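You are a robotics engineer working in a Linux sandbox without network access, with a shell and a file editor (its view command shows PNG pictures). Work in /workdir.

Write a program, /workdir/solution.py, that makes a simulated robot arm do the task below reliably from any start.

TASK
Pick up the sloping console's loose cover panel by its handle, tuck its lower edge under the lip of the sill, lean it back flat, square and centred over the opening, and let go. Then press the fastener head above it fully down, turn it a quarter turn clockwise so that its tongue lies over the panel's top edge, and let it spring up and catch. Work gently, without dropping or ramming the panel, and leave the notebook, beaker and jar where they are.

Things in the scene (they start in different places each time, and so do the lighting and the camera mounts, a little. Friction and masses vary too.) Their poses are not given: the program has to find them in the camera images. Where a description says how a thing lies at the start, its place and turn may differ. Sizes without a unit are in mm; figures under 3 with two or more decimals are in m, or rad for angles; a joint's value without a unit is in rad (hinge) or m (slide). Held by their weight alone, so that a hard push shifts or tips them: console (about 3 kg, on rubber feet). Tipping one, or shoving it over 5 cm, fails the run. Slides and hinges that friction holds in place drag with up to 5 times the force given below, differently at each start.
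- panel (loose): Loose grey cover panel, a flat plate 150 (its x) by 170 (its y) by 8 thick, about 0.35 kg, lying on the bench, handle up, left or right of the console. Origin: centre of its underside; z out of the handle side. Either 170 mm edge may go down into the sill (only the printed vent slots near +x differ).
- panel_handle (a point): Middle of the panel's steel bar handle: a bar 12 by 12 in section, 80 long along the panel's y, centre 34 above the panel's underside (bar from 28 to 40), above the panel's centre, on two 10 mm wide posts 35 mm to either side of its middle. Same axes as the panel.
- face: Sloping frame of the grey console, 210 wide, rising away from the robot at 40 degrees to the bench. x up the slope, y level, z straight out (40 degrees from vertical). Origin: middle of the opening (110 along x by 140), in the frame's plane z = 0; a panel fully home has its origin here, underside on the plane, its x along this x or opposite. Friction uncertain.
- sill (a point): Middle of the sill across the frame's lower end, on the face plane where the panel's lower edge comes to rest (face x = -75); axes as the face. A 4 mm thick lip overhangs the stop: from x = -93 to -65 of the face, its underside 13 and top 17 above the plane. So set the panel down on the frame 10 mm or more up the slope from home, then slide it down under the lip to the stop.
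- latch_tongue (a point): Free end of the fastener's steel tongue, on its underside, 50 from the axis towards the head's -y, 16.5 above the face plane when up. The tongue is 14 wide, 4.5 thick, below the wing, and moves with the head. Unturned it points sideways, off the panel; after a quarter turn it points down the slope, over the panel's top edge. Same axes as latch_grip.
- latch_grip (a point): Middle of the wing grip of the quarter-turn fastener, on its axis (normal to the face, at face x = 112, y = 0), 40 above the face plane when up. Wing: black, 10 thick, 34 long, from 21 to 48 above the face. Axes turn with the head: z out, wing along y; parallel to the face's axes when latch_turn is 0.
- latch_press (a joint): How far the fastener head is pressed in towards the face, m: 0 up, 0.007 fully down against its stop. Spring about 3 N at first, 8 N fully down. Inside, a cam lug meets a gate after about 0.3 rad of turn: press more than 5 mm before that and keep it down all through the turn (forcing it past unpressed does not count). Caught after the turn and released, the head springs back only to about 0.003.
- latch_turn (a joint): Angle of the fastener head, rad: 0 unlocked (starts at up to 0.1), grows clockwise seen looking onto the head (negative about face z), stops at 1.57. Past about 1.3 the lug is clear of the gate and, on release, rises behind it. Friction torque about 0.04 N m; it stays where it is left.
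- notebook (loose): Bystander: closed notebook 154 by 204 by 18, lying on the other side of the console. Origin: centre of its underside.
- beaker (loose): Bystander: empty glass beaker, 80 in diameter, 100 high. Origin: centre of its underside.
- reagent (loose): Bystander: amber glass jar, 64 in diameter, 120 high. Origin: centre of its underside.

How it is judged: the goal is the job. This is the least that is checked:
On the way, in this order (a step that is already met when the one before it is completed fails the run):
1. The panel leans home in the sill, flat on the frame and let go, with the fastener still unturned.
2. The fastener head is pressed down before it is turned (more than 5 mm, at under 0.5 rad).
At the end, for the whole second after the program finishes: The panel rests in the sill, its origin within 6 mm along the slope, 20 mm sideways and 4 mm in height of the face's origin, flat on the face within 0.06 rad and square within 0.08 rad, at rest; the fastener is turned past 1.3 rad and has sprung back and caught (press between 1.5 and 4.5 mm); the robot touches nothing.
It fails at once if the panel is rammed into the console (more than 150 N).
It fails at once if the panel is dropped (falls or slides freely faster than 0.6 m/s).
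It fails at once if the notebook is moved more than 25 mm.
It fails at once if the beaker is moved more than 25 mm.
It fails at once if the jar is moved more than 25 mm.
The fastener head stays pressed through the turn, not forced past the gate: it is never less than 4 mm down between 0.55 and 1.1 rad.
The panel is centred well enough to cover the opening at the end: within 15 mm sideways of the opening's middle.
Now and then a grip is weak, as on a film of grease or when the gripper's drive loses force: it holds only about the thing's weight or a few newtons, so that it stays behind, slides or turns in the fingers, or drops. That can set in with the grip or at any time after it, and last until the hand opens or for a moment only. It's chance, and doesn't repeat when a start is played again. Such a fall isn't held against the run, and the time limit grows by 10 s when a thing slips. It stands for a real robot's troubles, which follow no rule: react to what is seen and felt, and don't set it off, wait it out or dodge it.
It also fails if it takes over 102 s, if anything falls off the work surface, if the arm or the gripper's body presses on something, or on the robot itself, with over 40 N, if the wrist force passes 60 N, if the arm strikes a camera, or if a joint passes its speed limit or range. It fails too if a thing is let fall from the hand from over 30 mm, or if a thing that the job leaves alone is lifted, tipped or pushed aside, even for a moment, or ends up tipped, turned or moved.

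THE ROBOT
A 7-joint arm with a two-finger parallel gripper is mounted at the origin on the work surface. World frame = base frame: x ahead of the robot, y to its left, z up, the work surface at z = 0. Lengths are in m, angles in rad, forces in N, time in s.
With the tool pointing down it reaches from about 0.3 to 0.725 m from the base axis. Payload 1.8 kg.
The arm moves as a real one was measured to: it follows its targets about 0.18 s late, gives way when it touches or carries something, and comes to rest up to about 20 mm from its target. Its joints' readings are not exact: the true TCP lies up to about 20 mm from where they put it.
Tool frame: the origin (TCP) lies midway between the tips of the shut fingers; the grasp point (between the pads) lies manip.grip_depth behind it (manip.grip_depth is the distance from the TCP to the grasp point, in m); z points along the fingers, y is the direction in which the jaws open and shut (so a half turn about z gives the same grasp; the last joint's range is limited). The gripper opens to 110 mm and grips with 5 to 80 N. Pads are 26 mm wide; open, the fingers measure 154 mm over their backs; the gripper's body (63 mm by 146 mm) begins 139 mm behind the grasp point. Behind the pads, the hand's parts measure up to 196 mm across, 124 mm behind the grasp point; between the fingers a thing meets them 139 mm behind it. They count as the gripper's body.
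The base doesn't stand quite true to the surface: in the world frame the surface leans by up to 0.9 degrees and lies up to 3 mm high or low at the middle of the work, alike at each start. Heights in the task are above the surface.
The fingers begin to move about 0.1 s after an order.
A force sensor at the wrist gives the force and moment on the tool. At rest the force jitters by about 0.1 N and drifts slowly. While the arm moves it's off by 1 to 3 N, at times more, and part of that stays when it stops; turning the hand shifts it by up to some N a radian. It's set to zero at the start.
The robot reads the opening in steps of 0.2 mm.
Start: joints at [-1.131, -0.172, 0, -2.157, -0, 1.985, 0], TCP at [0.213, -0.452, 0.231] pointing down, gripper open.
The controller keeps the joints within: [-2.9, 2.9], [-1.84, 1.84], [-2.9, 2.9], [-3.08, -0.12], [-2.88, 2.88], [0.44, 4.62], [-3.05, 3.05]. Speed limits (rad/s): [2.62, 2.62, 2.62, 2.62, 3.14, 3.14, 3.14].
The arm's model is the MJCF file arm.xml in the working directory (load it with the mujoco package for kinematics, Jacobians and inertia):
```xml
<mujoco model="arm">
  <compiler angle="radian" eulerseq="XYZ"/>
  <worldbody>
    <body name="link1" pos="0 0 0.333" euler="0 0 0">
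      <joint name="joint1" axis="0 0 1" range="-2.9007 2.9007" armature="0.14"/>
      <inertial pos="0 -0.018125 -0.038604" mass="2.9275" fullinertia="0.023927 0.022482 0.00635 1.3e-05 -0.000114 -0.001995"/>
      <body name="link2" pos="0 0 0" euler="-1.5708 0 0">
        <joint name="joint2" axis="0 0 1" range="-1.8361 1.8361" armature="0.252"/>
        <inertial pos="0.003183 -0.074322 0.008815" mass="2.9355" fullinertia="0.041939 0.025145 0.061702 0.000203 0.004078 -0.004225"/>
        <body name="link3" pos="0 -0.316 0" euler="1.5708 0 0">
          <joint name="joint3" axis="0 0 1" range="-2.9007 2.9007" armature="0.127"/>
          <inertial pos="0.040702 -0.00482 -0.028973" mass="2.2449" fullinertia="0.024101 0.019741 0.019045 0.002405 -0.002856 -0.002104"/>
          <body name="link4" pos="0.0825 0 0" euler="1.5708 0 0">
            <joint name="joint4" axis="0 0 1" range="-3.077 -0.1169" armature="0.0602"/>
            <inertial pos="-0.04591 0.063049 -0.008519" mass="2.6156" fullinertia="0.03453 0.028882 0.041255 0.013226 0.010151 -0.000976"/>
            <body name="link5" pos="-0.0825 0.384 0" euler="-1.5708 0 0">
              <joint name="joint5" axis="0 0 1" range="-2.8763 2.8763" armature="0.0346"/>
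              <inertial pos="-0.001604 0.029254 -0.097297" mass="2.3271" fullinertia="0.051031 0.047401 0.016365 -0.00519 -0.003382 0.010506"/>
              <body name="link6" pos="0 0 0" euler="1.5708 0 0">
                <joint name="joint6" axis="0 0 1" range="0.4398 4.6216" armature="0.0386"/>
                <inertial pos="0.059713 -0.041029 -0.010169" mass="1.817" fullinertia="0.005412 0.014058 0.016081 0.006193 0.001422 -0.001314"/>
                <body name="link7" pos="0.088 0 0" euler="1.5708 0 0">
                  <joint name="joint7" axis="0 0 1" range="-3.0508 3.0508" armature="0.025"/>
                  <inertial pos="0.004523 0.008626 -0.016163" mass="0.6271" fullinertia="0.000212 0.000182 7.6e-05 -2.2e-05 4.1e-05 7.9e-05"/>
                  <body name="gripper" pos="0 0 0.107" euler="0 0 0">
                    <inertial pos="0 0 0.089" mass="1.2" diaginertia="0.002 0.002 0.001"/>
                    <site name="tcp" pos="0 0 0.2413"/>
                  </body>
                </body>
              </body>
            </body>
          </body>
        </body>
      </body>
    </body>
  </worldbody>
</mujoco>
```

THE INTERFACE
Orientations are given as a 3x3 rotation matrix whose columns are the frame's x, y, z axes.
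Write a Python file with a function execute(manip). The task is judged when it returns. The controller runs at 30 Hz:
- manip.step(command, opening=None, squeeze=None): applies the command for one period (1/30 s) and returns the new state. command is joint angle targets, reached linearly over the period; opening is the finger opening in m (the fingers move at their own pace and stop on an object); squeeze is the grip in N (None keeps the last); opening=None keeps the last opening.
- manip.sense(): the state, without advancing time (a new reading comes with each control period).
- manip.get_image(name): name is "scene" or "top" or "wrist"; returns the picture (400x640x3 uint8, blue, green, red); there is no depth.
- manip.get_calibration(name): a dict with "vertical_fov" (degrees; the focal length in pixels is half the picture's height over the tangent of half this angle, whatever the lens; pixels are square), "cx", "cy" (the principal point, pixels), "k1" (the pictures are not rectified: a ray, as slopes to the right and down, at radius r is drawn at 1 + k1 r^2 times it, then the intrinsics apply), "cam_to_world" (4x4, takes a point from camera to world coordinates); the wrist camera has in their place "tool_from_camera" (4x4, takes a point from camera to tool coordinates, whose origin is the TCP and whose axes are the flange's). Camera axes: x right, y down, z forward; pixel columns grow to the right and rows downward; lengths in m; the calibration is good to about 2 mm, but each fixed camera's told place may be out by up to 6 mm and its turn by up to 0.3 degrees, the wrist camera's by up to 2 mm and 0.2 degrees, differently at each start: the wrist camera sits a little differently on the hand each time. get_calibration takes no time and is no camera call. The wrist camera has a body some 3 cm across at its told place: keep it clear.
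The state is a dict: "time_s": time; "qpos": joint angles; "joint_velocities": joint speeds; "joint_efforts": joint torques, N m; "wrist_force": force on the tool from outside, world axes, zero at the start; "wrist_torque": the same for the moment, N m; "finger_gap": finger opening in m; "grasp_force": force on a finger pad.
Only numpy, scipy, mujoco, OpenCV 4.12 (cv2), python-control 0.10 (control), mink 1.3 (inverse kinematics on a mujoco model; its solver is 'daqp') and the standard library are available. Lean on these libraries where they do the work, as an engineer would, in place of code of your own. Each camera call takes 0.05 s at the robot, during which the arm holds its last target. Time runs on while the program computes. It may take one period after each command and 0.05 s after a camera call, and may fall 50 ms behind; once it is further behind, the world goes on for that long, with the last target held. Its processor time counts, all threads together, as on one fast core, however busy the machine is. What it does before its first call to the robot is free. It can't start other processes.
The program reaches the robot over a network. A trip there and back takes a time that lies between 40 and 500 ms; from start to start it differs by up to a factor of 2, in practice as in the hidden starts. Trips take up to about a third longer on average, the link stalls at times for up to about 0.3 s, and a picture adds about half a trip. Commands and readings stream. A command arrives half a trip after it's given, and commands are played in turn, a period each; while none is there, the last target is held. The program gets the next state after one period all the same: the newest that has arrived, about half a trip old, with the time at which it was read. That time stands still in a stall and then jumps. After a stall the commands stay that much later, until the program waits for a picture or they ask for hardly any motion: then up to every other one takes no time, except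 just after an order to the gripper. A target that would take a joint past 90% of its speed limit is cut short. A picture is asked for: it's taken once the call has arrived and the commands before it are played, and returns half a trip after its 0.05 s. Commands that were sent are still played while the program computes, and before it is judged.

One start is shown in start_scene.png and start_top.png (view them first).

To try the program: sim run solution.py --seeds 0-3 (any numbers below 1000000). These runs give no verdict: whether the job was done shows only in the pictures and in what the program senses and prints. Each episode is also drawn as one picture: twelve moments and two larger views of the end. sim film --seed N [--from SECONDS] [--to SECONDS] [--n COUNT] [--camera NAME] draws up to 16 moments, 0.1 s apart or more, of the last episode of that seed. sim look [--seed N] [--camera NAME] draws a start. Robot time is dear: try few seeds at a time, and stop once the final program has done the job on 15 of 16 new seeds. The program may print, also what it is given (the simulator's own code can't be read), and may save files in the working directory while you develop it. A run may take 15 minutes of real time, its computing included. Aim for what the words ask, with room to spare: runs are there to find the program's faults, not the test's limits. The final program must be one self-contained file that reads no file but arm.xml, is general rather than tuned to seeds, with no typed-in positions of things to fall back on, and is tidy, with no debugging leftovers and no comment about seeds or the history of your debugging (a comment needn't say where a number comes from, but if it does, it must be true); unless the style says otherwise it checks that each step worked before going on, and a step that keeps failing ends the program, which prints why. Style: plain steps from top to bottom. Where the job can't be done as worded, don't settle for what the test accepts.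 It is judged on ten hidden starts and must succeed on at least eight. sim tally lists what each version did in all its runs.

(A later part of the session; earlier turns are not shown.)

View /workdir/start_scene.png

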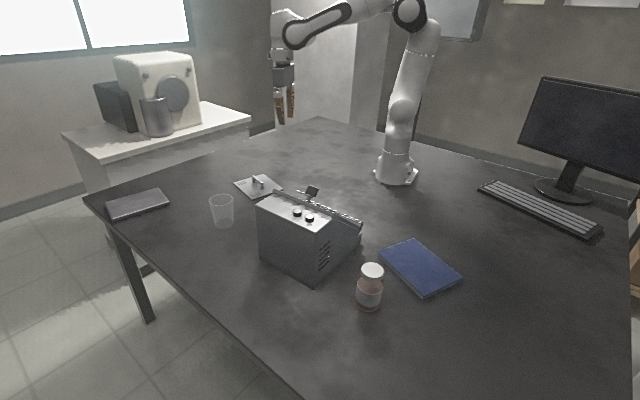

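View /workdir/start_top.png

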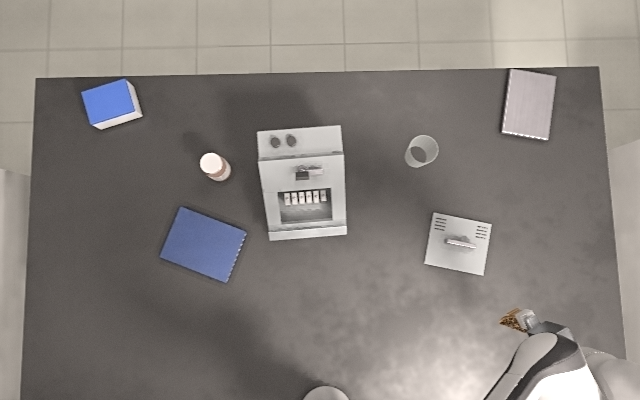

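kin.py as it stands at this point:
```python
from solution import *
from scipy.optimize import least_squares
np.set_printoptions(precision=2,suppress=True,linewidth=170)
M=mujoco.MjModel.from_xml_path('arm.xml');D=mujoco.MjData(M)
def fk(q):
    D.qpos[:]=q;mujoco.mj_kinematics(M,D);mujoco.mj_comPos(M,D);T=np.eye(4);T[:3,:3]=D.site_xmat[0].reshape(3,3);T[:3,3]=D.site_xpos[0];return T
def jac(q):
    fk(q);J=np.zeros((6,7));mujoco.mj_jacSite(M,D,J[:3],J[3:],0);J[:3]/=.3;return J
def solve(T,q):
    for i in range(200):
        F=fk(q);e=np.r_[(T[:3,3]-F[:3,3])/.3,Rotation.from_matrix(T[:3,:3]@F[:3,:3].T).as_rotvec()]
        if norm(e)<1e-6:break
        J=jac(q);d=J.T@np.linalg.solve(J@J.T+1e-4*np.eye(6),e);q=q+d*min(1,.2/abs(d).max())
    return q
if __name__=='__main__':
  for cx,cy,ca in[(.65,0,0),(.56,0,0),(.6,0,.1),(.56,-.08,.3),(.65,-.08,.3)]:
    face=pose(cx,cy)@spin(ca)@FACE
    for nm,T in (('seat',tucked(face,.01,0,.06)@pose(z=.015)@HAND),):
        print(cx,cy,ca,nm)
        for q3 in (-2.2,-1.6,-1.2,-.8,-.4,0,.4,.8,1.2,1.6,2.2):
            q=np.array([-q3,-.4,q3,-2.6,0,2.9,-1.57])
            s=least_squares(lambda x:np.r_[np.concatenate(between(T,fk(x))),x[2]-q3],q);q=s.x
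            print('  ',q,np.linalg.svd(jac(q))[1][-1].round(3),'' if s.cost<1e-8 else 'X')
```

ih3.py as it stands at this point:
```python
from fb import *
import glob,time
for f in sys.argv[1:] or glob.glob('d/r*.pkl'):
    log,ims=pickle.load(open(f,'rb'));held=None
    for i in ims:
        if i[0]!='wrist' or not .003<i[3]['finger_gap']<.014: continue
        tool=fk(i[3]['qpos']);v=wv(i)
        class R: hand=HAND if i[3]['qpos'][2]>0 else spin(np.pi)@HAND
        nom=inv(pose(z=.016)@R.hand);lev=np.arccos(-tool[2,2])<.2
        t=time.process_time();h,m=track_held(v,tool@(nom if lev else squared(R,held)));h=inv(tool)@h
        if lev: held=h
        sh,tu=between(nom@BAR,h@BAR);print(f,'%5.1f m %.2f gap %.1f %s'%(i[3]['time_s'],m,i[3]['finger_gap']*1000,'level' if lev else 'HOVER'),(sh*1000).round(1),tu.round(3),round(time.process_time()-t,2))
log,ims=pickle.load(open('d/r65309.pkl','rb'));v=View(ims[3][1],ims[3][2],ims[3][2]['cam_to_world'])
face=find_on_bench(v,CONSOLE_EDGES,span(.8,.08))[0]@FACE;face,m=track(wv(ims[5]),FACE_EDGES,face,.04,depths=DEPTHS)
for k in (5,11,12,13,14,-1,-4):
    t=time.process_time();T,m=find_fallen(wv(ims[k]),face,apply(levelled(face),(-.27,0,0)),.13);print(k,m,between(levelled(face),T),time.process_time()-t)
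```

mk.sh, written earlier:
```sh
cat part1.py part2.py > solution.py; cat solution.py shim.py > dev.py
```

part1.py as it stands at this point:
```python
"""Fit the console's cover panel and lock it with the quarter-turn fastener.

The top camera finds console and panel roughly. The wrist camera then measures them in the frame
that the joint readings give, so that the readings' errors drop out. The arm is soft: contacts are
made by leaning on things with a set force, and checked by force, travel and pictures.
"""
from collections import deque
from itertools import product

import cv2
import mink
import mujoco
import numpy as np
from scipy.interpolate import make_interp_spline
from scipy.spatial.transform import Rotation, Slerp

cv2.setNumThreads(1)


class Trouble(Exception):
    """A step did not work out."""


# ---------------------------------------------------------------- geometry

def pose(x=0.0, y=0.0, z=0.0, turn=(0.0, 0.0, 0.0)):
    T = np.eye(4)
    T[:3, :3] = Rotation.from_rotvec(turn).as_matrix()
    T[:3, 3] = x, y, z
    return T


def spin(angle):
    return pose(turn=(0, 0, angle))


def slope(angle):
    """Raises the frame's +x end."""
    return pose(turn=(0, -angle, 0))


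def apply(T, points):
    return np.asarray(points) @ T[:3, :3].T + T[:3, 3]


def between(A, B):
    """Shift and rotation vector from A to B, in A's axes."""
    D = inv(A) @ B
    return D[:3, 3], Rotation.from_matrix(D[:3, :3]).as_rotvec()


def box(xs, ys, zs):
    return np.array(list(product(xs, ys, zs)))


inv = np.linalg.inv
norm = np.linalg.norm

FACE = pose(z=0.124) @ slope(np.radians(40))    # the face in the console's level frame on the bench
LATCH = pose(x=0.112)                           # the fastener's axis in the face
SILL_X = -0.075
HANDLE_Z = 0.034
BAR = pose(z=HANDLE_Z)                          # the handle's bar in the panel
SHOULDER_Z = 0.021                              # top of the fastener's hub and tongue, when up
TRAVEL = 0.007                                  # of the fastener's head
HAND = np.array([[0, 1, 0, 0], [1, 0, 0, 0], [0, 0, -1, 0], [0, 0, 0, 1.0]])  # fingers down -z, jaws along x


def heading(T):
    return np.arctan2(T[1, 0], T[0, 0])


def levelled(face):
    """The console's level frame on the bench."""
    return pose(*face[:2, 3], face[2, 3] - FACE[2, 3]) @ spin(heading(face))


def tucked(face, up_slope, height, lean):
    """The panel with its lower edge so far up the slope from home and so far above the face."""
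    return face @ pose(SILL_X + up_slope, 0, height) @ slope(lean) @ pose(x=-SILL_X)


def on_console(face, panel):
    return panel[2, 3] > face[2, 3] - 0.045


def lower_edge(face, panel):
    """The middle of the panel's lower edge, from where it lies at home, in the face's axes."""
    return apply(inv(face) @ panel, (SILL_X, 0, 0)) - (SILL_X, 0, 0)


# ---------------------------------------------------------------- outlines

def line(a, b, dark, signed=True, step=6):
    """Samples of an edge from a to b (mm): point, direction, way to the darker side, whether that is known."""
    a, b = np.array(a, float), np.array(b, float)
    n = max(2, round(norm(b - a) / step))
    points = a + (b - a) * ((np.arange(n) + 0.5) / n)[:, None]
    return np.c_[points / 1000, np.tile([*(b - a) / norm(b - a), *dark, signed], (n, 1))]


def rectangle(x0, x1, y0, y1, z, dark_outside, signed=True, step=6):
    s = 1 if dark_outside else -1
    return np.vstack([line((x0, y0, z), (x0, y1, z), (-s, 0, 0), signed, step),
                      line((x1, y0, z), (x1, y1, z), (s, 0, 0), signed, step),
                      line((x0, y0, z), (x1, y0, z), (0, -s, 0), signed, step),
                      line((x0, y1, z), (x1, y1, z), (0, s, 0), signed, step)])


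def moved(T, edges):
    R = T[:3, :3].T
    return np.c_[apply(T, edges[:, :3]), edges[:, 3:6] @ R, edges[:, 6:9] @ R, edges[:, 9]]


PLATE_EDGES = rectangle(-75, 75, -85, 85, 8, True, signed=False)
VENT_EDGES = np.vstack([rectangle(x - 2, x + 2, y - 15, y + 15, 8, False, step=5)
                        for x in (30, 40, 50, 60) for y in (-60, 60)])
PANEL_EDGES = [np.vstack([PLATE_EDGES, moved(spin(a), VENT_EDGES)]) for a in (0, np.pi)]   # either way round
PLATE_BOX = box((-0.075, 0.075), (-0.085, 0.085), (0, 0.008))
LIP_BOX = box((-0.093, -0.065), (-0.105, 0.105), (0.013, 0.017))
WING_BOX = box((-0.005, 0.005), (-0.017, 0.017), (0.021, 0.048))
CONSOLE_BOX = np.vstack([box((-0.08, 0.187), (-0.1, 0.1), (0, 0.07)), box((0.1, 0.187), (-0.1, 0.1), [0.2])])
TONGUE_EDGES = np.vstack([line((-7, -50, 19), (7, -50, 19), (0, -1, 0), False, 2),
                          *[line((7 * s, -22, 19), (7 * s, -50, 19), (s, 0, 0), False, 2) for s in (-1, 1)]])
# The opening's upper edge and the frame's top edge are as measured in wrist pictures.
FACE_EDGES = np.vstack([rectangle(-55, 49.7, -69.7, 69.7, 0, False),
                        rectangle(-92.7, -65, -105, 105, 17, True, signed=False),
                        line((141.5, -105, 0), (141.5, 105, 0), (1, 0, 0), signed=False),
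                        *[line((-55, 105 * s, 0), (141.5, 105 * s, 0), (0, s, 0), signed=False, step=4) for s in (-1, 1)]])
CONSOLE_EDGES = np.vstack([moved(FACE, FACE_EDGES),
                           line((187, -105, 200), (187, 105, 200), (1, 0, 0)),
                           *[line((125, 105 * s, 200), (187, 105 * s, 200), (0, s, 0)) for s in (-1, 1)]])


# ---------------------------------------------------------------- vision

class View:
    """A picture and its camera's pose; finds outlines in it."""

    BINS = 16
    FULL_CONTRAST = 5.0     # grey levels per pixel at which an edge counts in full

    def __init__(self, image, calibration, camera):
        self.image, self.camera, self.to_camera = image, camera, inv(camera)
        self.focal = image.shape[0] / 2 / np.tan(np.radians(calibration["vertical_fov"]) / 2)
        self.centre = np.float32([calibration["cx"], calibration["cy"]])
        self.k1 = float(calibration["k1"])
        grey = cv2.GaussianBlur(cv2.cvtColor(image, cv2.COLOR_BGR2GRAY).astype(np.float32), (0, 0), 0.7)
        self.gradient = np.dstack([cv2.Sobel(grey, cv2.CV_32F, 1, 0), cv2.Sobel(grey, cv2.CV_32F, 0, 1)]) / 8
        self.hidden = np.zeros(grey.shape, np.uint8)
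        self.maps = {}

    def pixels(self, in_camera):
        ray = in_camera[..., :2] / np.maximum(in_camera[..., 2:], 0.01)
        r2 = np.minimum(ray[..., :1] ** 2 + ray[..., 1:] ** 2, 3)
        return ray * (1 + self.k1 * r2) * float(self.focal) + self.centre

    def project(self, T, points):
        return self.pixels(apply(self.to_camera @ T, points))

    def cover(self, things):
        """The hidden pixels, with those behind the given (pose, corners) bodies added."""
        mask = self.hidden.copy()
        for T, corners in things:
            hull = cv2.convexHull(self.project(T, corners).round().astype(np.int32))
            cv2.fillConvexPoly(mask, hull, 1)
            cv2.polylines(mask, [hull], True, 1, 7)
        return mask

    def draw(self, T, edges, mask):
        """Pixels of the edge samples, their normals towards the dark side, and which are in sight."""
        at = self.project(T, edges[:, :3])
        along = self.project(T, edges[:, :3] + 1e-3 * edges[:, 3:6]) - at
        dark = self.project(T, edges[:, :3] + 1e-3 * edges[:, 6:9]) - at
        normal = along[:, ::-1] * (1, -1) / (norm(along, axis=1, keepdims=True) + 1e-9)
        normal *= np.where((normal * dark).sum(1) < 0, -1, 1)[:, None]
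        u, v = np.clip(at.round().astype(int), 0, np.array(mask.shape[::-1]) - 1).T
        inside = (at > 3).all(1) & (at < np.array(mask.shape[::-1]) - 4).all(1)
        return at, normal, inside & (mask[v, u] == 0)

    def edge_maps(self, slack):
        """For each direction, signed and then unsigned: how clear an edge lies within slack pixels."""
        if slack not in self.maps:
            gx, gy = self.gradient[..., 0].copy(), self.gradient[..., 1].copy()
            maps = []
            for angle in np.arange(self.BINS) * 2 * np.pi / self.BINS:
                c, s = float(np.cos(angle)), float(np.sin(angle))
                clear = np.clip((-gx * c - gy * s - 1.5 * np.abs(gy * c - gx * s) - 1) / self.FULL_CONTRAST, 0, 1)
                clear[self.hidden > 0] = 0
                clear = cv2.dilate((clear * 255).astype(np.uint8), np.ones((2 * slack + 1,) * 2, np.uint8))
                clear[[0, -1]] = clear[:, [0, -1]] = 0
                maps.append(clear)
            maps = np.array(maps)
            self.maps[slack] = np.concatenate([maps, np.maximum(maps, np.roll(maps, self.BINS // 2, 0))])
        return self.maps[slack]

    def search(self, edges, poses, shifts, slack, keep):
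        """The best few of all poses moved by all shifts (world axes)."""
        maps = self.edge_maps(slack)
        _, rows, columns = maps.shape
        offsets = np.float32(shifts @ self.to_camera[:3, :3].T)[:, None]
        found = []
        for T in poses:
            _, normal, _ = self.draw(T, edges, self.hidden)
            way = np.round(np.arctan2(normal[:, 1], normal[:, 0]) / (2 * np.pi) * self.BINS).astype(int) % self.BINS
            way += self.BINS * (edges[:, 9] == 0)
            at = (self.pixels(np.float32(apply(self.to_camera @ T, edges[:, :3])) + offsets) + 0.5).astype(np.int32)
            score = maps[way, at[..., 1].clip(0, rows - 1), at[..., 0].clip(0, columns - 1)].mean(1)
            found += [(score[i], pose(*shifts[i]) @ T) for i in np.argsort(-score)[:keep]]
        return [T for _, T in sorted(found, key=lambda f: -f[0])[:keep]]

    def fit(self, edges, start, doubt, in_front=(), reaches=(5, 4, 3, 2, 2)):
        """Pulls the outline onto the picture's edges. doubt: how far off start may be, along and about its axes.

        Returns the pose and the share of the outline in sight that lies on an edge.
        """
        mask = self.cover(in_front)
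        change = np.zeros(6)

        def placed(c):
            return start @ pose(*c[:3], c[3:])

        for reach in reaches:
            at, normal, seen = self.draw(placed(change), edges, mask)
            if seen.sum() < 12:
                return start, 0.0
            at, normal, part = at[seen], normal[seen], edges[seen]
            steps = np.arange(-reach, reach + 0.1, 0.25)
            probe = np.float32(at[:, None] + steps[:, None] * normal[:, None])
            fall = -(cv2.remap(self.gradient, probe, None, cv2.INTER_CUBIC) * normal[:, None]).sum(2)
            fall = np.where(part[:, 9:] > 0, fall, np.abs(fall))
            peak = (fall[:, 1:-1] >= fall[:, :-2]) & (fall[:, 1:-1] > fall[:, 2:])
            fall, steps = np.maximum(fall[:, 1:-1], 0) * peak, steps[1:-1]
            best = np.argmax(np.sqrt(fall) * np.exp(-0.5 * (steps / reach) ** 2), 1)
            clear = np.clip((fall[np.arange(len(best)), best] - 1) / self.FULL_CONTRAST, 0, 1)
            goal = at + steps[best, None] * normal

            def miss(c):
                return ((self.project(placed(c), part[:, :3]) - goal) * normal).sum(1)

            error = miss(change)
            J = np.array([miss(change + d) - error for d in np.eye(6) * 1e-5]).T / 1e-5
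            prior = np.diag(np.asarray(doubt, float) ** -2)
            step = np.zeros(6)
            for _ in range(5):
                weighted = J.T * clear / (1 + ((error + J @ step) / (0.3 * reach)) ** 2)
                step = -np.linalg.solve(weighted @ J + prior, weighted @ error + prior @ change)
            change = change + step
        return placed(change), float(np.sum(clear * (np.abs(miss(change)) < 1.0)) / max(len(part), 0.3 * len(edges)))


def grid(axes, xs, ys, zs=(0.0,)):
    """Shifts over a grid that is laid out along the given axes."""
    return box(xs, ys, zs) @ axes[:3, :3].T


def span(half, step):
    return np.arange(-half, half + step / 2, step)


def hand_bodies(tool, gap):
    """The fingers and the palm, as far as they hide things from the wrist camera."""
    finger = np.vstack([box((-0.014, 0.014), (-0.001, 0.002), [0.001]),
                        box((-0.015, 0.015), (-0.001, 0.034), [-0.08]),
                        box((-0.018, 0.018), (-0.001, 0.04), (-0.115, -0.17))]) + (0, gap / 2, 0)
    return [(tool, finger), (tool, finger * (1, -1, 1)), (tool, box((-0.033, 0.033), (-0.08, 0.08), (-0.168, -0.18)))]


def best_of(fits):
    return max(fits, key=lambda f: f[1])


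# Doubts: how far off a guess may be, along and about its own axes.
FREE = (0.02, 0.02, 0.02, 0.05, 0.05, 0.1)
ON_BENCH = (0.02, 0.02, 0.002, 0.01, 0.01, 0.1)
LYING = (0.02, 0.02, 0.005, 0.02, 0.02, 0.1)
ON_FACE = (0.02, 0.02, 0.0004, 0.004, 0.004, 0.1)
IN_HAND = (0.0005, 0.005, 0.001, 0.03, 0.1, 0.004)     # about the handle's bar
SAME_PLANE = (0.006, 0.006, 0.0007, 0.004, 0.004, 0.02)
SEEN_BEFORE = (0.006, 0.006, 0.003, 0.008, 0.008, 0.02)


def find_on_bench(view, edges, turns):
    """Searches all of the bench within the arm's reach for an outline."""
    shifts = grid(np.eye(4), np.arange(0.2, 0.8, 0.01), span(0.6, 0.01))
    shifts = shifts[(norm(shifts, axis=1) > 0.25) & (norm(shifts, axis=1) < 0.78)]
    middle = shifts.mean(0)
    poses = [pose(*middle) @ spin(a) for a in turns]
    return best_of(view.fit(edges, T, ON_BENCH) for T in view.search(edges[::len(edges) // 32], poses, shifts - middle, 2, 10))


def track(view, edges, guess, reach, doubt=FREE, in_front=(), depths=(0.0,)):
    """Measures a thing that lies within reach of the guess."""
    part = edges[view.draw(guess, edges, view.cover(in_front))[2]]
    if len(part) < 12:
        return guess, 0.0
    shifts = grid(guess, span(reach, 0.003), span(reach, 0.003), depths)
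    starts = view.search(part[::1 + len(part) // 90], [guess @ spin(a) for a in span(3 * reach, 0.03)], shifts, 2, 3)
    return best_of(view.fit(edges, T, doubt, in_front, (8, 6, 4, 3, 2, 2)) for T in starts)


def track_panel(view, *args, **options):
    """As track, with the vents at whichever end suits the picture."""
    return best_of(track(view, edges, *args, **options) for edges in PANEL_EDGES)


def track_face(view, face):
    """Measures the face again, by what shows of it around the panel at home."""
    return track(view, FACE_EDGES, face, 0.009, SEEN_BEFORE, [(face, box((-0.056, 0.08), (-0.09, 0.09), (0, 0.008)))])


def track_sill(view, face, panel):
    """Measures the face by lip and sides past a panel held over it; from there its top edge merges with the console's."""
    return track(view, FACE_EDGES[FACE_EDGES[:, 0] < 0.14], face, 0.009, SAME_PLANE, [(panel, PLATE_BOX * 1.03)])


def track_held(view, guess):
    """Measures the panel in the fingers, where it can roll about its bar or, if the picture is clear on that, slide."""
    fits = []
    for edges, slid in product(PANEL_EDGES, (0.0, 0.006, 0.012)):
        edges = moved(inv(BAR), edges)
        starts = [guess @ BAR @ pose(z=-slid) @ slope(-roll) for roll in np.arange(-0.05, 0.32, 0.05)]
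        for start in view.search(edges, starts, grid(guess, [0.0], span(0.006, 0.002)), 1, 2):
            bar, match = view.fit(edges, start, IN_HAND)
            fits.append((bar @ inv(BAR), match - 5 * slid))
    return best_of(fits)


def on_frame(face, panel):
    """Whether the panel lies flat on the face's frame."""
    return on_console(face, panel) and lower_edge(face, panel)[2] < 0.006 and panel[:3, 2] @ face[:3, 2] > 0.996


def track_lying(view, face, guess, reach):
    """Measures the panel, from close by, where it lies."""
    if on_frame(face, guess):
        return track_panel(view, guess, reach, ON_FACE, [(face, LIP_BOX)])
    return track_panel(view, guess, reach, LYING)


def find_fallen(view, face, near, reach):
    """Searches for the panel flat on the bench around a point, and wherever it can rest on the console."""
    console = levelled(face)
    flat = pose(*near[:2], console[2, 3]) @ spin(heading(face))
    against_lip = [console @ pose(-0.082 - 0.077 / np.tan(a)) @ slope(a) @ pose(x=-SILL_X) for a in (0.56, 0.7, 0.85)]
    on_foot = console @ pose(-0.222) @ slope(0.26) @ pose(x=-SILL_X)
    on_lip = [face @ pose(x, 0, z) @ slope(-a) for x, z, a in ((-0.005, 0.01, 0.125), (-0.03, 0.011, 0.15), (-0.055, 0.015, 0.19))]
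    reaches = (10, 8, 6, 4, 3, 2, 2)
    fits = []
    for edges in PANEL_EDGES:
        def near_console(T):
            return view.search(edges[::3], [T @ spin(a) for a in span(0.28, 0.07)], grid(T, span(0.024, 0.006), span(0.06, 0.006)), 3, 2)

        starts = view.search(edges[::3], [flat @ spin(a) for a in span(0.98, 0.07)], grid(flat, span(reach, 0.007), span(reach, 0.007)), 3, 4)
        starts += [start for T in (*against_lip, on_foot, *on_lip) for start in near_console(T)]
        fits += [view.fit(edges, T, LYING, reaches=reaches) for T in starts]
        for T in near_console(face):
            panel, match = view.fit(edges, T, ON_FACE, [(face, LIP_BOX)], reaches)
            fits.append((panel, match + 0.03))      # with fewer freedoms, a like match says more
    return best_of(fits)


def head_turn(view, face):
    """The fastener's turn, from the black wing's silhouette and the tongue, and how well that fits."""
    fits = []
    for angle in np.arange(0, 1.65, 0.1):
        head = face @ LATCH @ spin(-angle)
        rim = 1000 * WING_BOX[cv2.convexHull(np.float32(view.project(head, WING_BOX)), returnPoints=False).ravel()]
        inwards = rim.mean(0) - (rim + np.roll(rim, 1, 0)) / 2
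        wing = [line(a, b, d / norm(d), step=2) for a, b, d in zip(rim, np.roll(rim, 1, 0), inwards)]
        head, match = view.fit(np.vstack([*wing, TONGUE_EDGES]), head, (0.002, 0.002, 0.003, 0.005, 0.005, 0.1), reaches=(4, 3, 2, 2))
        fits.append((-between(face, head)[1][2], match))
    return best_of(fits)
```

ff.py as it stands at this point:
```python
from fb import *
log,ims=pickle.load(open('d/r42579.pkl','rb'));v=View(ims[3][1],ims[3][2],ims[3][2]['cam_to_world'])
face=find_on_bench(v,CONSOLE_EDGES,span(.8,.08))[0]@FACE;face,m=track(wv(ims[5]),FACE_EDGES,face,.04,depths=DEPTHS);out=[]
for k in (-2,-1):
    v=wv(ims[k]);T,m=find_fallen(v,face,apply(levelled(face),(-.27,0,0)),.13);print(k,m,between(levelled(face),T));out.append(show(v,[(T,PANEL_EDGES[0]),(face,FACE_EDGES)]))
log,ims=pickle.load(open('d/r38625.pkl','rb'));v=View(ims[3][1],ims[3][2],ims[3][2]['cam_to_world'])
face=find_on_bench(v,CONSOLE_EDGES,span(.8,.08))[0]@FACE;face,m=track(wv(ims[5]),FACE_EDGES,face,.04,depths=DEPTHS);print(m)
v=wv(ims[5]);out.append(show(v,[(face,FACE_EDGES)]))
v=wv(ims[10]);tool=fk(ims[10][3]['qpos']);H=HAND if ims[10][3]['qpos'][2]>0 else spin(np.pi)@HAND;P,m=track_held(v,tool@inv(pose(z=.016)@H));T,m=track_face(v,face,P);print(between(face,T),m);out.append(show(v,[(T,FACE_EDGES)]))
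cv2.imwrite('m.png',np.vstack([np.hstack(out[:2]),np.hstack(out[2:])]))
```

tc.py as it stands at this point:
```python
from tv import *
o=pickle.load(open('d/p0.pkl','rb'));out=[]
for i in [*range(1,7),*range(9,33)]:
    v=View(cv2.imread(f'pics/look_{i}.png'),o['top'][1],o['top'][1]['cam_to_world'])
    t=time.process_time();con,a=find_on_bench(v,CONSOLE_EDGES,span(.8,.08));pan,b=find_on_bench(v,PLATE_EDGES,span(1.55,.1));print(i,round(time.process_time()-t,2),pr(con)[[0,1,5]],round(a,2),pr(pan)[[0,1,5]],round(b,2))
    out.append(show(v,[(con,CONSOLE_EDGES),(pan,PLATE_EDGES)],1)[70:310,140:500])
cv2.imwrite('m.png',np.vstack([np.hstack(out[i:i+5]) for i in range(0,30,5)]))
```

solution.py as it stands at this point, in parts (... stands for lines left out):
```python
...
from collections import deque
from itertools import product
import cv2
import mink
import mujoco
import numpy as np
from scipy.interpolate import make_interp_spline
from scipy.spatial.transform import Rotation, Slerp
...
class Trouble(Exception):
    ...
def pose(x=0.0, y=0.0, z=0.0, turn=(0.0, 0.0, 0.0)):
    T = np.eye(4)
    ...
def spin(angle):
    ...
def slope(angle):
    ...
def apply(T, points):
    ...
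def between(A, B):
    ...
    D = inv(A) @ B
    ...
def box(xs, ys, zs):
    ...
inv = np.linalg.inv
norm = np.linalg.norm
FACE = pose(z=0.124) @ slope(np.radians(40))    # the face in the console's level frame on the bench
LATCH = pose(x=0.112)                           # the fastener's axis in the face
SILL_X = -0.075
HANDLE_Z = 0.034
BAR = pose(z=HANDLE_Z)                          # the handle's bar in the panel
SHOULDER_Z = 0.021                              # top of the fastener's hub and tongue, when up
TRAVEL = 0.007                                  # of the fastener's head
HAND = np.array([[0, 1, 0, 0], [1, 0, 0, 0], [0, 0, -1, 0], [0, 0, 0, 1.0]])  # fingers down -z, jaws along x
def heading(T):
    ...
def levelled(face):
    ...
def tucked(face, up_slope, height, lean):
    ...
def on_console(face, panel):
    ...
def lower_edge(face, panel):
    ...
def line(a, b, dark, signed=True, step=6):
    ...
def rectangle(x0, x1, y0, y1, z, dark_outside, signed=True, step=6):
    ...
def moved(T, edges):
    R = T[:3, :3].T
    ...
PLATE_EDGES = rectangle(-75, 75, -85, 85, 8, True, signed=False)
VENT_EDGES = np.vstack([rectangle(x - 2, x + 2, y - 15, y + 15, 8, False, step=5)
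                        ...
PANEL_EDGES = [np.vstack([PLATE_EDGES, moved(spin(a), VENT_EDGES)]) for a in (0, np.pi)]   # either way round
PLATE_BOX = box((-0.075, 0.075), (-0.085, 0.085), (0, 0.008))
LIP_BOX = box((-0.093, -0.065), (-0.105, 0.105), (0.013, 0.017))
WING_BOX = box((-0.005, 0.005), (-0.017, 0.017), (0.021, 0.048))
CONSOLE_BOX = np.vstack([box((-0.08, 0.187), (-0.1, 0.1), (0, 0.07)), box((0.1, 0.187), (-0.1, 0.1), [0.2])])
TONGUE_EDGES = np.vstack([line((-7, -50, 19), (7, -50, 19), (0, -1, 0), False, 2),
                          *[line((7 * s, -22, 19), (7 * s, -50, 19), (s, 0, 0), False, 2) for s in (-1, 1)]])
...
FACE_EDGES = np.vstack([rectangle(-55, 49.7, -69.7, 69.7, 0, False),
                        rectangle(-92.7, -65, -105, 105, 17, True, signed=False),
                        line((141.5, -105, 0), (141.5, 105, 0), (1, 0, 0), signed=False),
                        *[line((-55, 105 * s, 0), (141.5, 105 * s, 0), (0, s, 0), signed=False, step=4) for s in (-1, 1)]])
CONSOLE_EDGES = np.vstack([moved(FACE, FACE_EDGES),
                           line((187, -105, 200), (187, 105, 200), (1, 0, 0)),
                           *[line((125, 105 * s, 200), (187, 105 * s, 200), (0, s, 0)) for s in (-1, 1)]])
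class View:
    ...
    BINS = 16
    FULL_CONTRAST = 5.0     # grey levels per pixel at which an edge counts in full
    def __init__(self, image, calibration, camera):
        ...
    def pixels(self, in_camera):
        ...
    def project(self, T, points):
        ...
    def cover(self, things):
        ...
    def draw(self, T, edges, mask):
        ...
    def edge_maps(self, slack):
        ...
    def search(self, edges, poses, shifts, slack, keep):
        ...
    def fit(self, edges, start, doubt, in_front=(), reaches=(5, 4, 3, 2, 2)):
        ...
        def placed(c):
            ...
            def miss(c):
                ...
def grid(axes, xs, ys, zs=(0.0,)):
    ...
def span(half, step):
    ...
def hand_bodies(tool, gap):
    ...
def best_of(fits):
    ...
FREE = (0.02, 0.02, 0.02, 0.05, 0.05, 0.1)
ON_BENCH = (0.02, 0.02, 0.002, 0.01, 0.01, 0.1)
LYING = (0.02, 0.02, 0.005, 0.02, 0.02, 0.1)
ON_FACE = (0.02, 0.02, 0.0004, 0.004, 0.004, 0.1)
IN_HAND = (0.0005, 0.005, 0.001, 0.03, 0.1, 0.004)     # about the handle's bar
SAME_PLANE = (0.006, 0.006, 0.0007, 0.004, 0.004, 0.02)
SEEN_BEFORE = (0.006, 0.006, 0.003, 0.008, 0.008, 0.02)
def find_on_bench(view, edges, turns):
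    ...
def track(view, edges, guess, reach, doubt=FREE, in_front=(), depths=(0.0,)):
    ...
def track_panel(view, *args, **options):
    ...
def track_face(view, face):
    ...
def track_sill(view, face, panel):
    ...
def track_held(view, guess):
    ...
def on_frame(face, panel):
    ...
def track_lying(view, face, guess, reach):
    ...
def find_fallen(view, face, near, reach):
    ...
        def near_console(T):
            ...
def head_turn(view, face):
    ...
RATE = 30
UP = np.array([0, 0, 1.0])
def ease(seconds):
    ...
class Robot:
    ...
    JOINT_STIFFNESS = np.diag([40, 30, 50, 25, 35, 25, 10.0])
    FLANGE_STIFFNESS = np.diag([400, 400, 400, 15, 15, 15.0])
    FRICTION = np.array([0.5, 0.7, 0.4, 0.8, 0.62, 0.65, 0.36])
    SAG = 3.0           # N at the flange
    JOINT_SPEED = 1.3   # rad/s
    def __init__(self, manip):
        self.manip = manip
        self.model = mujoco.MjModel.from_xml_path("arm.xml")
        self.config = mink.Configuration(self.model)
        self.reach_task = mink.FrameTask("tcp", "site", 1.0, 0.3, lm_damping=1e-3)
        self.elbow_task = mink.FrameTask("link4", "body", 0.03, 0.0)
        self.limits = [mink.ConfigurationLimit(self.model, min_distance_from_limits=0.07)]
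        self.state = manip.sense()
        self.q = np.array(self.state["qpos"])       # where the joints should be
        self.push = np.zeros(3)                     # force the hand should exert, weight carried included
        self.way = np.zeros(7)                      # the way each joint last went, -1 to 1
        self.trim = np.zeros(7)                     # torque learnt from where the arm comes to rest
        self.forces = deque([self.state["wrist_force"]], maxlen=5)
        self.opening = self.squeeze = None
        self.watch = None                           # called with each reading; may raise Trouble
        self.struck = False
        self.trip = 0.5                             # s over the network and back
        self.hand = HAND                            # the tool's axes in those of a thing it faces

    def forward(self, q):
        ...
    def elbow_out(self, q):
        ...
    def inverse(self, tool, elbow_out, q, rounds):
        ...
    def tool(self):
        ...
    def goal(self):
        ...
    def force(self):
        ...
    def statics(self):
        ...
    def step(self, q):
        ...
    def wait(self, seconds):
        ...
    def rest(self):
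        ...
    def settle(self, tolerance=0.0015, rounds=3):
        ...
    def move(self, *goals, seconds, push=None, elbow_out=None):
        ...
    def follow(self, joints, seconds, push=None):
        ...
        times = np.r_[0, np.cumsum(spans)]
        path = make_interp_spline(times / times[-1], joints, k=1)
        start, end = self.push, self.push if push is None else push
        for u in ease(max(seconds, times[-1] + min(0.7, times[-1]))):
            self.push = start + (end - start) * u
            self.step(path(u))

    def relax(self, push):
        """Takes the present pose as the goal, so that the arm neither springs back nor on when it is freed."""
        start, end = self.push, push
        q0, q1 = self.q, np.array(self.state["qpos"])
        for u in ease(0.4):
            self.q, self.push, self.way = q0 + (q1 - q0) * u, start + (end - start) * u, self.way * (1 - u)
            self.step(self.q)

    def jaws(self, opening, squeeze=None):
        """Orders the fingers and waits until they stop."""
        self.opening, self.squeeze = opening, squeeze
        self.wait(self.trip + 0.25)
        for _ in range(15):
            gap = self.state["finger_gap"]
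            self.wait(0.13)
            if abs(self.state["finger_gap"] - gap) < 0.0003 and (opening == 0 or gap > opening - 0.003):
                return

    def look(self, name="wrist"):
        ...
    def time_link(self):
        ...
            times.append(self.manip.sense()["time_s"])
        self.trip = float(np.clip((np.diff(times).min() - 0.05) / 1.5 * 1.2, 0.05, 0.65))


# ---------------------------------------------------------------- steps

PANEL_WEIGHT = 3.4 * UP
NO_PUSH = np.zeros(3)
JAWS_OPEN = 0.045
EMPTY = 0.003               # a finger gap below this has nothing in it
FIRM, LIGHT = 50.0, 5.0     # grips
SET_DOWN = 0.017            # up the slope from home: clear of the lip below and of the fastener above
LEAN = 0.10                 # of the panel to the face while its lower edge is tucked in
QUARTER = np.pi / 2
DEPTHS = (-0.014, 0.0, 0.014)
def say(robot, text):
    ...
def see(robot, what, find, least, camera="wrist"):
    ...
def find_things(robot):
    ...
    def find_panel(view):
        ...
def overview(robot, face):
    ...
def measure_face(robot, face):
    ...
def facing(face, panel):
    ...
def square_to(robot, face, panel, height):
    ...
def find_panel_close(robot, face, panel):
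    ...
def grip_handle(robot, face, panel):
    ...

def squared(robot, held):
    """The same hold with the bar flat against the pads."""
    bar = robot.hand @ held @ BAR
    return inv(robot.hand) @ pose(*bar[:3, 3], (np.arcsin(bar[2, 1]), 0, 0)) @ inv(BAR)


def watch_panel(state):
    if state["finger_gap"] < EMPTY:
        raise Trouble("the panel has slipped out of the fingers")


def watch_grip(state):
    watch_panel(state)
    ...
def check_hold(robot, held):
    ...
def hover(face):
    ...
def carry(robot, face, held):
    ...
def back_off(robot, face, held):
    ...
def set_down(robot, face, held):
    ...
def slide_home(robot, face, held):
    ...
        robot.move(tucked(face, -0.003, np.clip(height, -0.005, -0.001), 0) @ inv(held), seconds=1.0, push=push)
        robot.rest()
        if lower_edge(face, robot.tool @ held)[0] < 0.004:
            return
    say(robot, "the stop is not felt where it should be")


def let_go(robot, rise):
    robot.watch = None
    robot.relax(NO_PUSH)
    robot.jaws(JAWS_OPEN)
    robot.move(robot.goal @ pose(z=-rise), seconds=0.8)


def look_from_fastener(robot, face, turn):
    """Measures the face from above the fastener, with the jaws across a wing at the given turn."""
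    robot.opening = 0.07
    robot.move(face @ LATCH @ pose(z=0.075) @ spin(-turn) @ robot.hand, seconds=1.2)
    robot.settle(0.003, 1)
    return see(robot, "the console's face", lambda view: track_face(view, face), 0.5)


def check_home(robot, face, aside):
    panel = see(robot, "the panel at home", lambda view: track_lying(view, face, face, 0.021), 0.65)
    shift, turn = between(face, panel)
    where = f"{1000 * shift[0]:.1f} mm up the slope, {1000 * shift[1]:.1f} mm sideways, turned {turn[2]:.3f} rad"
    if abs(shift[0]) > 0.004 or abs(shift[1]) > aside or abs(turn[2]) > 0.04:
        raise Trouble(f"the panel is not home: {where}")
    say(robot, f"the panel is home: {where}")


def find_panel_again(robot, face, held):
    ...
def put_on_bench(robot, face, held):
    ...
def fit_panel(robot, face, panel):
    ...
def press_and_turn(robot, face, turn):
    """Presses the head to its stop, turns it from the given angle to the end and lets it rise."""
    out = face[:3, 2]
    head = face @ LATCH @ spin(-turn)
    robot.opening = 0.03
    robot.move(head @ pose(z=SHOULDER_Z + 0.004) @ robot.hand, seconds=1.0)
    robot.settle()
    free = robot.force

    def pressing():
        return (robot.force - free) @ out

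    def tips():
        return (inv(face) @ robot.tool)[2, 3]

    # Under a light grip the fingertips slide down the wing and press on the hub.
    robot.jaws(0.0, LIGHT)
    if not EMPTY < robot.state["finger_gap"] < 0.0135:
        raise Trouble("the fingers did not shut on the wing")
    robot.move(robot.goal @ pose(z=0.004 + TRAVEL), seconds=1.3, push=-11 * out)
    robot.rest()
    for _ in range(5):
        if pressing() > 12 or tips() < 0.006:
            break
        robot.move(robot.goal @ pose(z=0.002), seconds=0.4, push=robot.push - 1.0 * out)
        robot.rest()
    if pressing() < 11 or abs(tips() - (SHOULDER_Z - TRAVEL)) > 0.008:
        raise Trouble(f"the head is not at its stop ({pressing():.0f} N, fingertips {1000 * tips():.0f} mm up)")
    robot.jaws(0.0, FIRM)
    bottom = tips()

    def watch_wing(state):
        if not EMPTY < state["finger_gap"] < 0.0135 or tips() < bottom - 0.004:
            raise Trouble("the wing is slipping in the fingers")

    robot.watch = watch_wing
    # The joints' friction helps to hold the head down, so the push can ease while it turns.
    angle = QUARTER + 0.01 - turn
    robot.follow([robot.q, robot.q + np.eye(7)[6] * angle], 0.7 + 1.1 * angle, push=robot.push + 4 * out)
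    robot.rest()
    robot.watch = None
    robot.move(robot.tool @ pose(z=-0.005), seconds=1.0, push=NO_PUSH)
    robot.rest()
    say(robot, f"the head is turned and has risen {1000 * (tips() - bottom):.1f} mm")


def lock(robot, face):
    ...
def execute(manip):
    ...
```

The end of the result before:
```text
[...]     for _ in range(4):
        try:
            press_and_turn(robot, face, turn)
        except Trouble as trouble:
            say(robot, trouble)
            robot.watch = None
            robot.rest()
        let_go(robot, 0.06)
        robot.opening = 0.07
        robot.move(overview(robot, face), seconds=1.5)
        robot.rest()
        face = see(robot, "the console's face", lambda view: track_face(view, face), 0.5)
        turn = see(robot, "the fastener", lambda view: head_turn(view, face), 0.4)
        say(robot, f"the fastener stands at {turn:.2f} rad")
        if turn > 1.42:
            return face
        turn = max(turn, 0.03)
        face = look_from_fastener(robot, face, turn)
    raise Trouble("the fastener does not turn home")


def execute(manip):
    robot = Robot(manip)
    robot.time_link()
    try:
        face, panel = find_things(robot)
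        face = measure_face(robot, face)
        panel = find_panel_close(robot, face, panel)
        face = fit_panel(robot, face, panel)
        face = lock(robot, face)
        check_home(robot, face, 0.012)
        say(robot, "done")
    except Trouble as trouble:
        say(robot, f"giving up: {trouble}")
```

```bash
cd /workdir; python3 - <<'E'
def rep(a,b):
    global s
    assert a in s,a
    s=s.replace(a,b)
def sub(a,b,new):
    global s
    i=s.index(a);j=s.index(b,i) if b else len(s);s=s[:i]+new+s[j:]
s=open('part1.py').read()
rep("# The opening's upper edge and the frame's top edge are as measured in wrist pictures.\n","")
rep("- outlines\n\n","- outlines\n# Sizes that the task does not give, and the opening's visible edges, were measured in pictures.\n\n")
rep("    return best_of(view.fit(edges, T, ON_BENCH) for T in view.search(edges[::len(edges) // 32], poses, shifts - middle, 2, 10))",
"    starts = view.search(edges[::len(edges) // 32], poses, shifts - middle, 2, 10)\n    return best_of(view.fit(edges, T, ON_BENCH) for T in starts)")
sub("def on_frame(","def track_lying(","")
rep("\n\n# ---------------------------------------------------------------- outlines",'''

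def on_frame(face, panel):
    """Whether the panel lies flat on the face's frame."""
    return on_console(face, panel) and lower_edge(face, panel)[2] < 0.006 and panel[:3, 2] @ face[:3, 2] > 0.996


# ---------------------------------------------------------------- outlines''')
sub("    on_lip = [","        for T in near_console(face)",'''    on_lip = [face @ pose(x, 0, z) @ slope(-a)
              for x, z, a in ((-0.005, 0.01, 0.125), (-0.03, 0.011, 0.15), (-0.055, 0.015, 0.19))]
    reaches = (10, 8, 6, 4, 3, 2, 2)

    def around(edges, T, turn, along, across, keep):
        shifts = grid(T, span(along, 0.0065), span(across, 0.0065))
        return view.search(edges[::3], [T @ spin(a) for a in span(turn, 0.07)], shifts, 3, keep)

    fits = []
    for edges in PANEL_EDGES:
        starts = around(edges, flat, 0.98, reach, reach, 4)
        for T in (*against_lip, on_foot, *on_lip):
            starts += around(edges, T, 0.28, 0.026, 0.065, 2)
        fits += [view.fit(edges, T, LYING, reaches=reaches) for T in starts]
''')
rep("near_console(face)","around(edges, face, 0.28, 0.026, 0.065, 2)")
rep("head, (0.002, 0.002, 0.003, 0.005, 0.005, 0.1), reaches","head, ON_AXIS, reaches")
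rep("SAME_PLANE = ","ON_AXIS = (0.002, 0.002, 0.003, 0.005, 0.005, 0.1)\nSAME_PLANE = ")
rep('''    """A picture and its camera's pose; finds outlines in it."""''','''    """A picture and its camera's pose; finds outlines in it. A fit is a pose and its match, from 0 to 1."""''')
open('part1.py','w').write(s)
s=open('part2.py').read()
rep('''    def relax(self, push):
        """Takes the present pose as the goal, so that the arm neither springs back nor on when it is freed."""
        start, end = self.push, push
        q0, q1 = self.q, np.array(self.state["qpos"])
        for u in ease(0.4):
            self.q, self.push, self.way = q0 + (q1 - q0) * u, start + (end - start) * u, self.way * (1 - u)
''','''    def relax(self):
        """Stops pushing and takes the present pose as the goal, so that the arm stays put when it is freed."""
        goal, here, push = self.q, np.array(self.state["qpos"]), self.push
        for u in ease(0.4):
            self.q, self.push, self.way = goal + (here - goal) * u, push * (1 - u), self.way * (1 - u)
''')
rep("robot.relax(NO_PUSH)","robot.relax()");rep("NO_PUSH = np.zeros(3)\n","");rep("push=NO_PUSH","push=np.zeros(3)")
rep('''            if abs(self.state["finger_gap"] - gap) < 0.0003 and (opening == 0 or gap > opening - 0.003):
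''','''            arrived = gap < 0.017 if opening == 0 else gap > opening - 0.003
            if arrived and abs(self.state["finger_gap"] - gap) < 0.0003:
''')
rep('''    if pressing() < 11 or abs''','''    if pressing() < 11 or abs''')
rep('''def watch_panel(state):
''','''def watch_panel(state):
''')
rep("def let_go(robot, rise):\n",'def let_go(robot, rise):\n    """Opens the fingers and draws the hand straight back."""\n')
rep("def check_home(robot, face, aside):\n",'def check_home(robot, face, aside):\n    """Makes sure that the panel lies flat and square at the stop, no further than aside from the middle."""\n')
rep("self.struck = False\n        self.trip","self.struck = False                         # a hard contact has been reported and still lasts\n        self.trip")
open('part2.py','w').write(s)
E
sh mk.sh; python3 - <<'E'
import pickle
from kin import *
log,ims=pickle.load(open('d/r38625.pkl','rb'))
L=[(c,o,s) for c,o,s in log if 71.5<s['time_s']<79.3];T0=fk(L[0][2]['qpos'])
for c,o,s in L[::5]:
    T=fk(s['qpos']);print(round(s['time_s'],1),o,round((inv(T0)@T)[2,3]*1000,1),round(-s['wrist_force']@T[:3,2],1),round(s['finger_gap']*1000,1))
E
python3 ih3.py d/r65309.pkl | tail -7; cat > tc.py <<'E'
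from solution import *
import pickle
o=pickle.load(open('d/p0.pkl','rb'))
for i in [*range(1,7),*range(9,33)]:
    class R:
        def look(n): return View(cv2.imread(f'pics/look_{i}.png'),o['top'][1],o['top'][1]['cam_to_world'])
    f,p=find_things(R);print(i,(p[:2,3]*1000).round(),end=' ')
E
python3 tc.py
```

```text
71.5 0.0 0.0 -0.1 30.0
71.7 0.0 -0.1 0.7 10.3
71.8 0.0 0.2 5.3 9.5
72.0 0.0 0.2 5.5 9.5
72.2 0.0 0.2 5.4 9.5
72.3 0.0 0.2 5.5 9.5
72.5 0.0 0.4 6.1 9.5
72.7 0.0 2.1 7.4 9.5
72.8 0.0 4.8 9.5 9.5
73.0 0.0 7.9 9.3 9.6
73.2 0.0 10.2 9.4 9.6
73.3 0.0 11.2 9.4 9.6
73.5 0.0 11.3 9.8 9.6
73.7 0.0 11.3 9.7 9.6
73.8 0.0 11.3 9.7 9.6
74.0 0.0 11.4 9.7 9.6
74.2 0.0 12.4 14.1 9.6
74.3 0.0 12.4 14.3 9.6
74.5 0.0 12.4 14.4 9.6
74.7 0.0 12.4 14.7 7.7
74.8 0.0 12.4 14.7 7.7
75.0 0.0 12.4 14.6 7.7
75.2 0.0 12.4 14.6 7.7
75.3 0.0 12.4 14.7 7.7
75.5 0.0 12.4 14.9 7.7
75.7 0.0 12.4 15.2 7.7
75.8 0.0 12.4 16.3 7.7
76.0 0.0 12.4 16.6 7.7
76.2 0.0 12.4 18.3 7.7
76.3 0.0 12.4 19.5 7.9
76.5 0.0 12.5 20.2 7.9
76.7 0.0 12.5 20.6 7.9
76.8 0.0 12.5 20.6 7.9
77.0 0.0 12.5 20.5 7.9
77.2 0.0 12.5 20.5 7.9
77.3 0.0 12.5 20.7 7.9
77.5 0.0 12.4 18.7 7.7
77.7 0.0 12.2 8.5 7.7
77.8 0.0 11.6 6.1 7.7
78.0 0.0 9.6 4.8 7.7
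78.2 0.0 8.4 4.2 7.7
78.3 0.0 8.1 3.9 7.7
78.5 0.0 8.1 3.8 7.7
78.7 0.0 8.1 3.9 7.7
78.8 0.0 8.1 3.8 7.7
79.0 0.045 8.1 3.9 7.7
79.2 0.045 8.1 3.5 10.9
5 0.6569203002961337 (array([-0.0197,  0.0191,  0.1061]), array([-0.0222, -0.7272, -0.0017])) 1.2565038789999998
11 0.8850574712643678 (array([-0.3516,  0.008 , -0.002 ]), array([0.0078, 0.0057, 0.1591])) 1.2143920819999998
12 0.503250835798781 (array([-0.0154,  0.0212,  0.1097]), array([-0.019 , -0.7258, -0.0095])) 1.3530616559999995
13 0.8777777777777778 (array([-0.3517,  0.0077, -0.0028]), array([0.009 , 0.0042, 0.1579])) 1.2700229369999994
14 1.0 (array([-0.3511,  0.0042, -0.0088]), array([0.0112, 0.0009, 0.1652])) 1.4662390309999989
-1 1.0154983658761443 (array([0.0002, 0.0037, 0.1242]), array([-0.0202, -0.7268, -0.0044])) 1.6271668449999996
-4 1.0207407407407407 (array([0.0006, 0.0018, 0.1245]), array([-0.0215, -0.7261, -0.001 ])) 1.1950730749999998
1 [ 552. -255.] 2 [ 500. -410.] 3 [ 461. -299.] 4 [ 465. -373.] 5 [ 507. -303.] 6 [503. 378.] 9 [526. 364.] 10 [ 500. -324.] 11 [524. 360.] 12 [524. 371.] 13 [ 474. -284.] 14 [426. 378.] 15 [ 565. -325.] 16 [ 548. -262.] 17 [577. 309.] 18 [525. 263.] 19 [ 473. -359.] 20 [469. 279.] 21 [551. 328.] 22 [466. 415.] 23 [474. 370.] 24 [500. 386.] 25 [527. 361.] 26 [ 535. -317.] 27 [ 524. -393.] 28 [ 499. -421.] 29 [508. 345.] 30 [ 533. -272.] 31 [ 452. -287.] 32 [ 465. -386.]
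```

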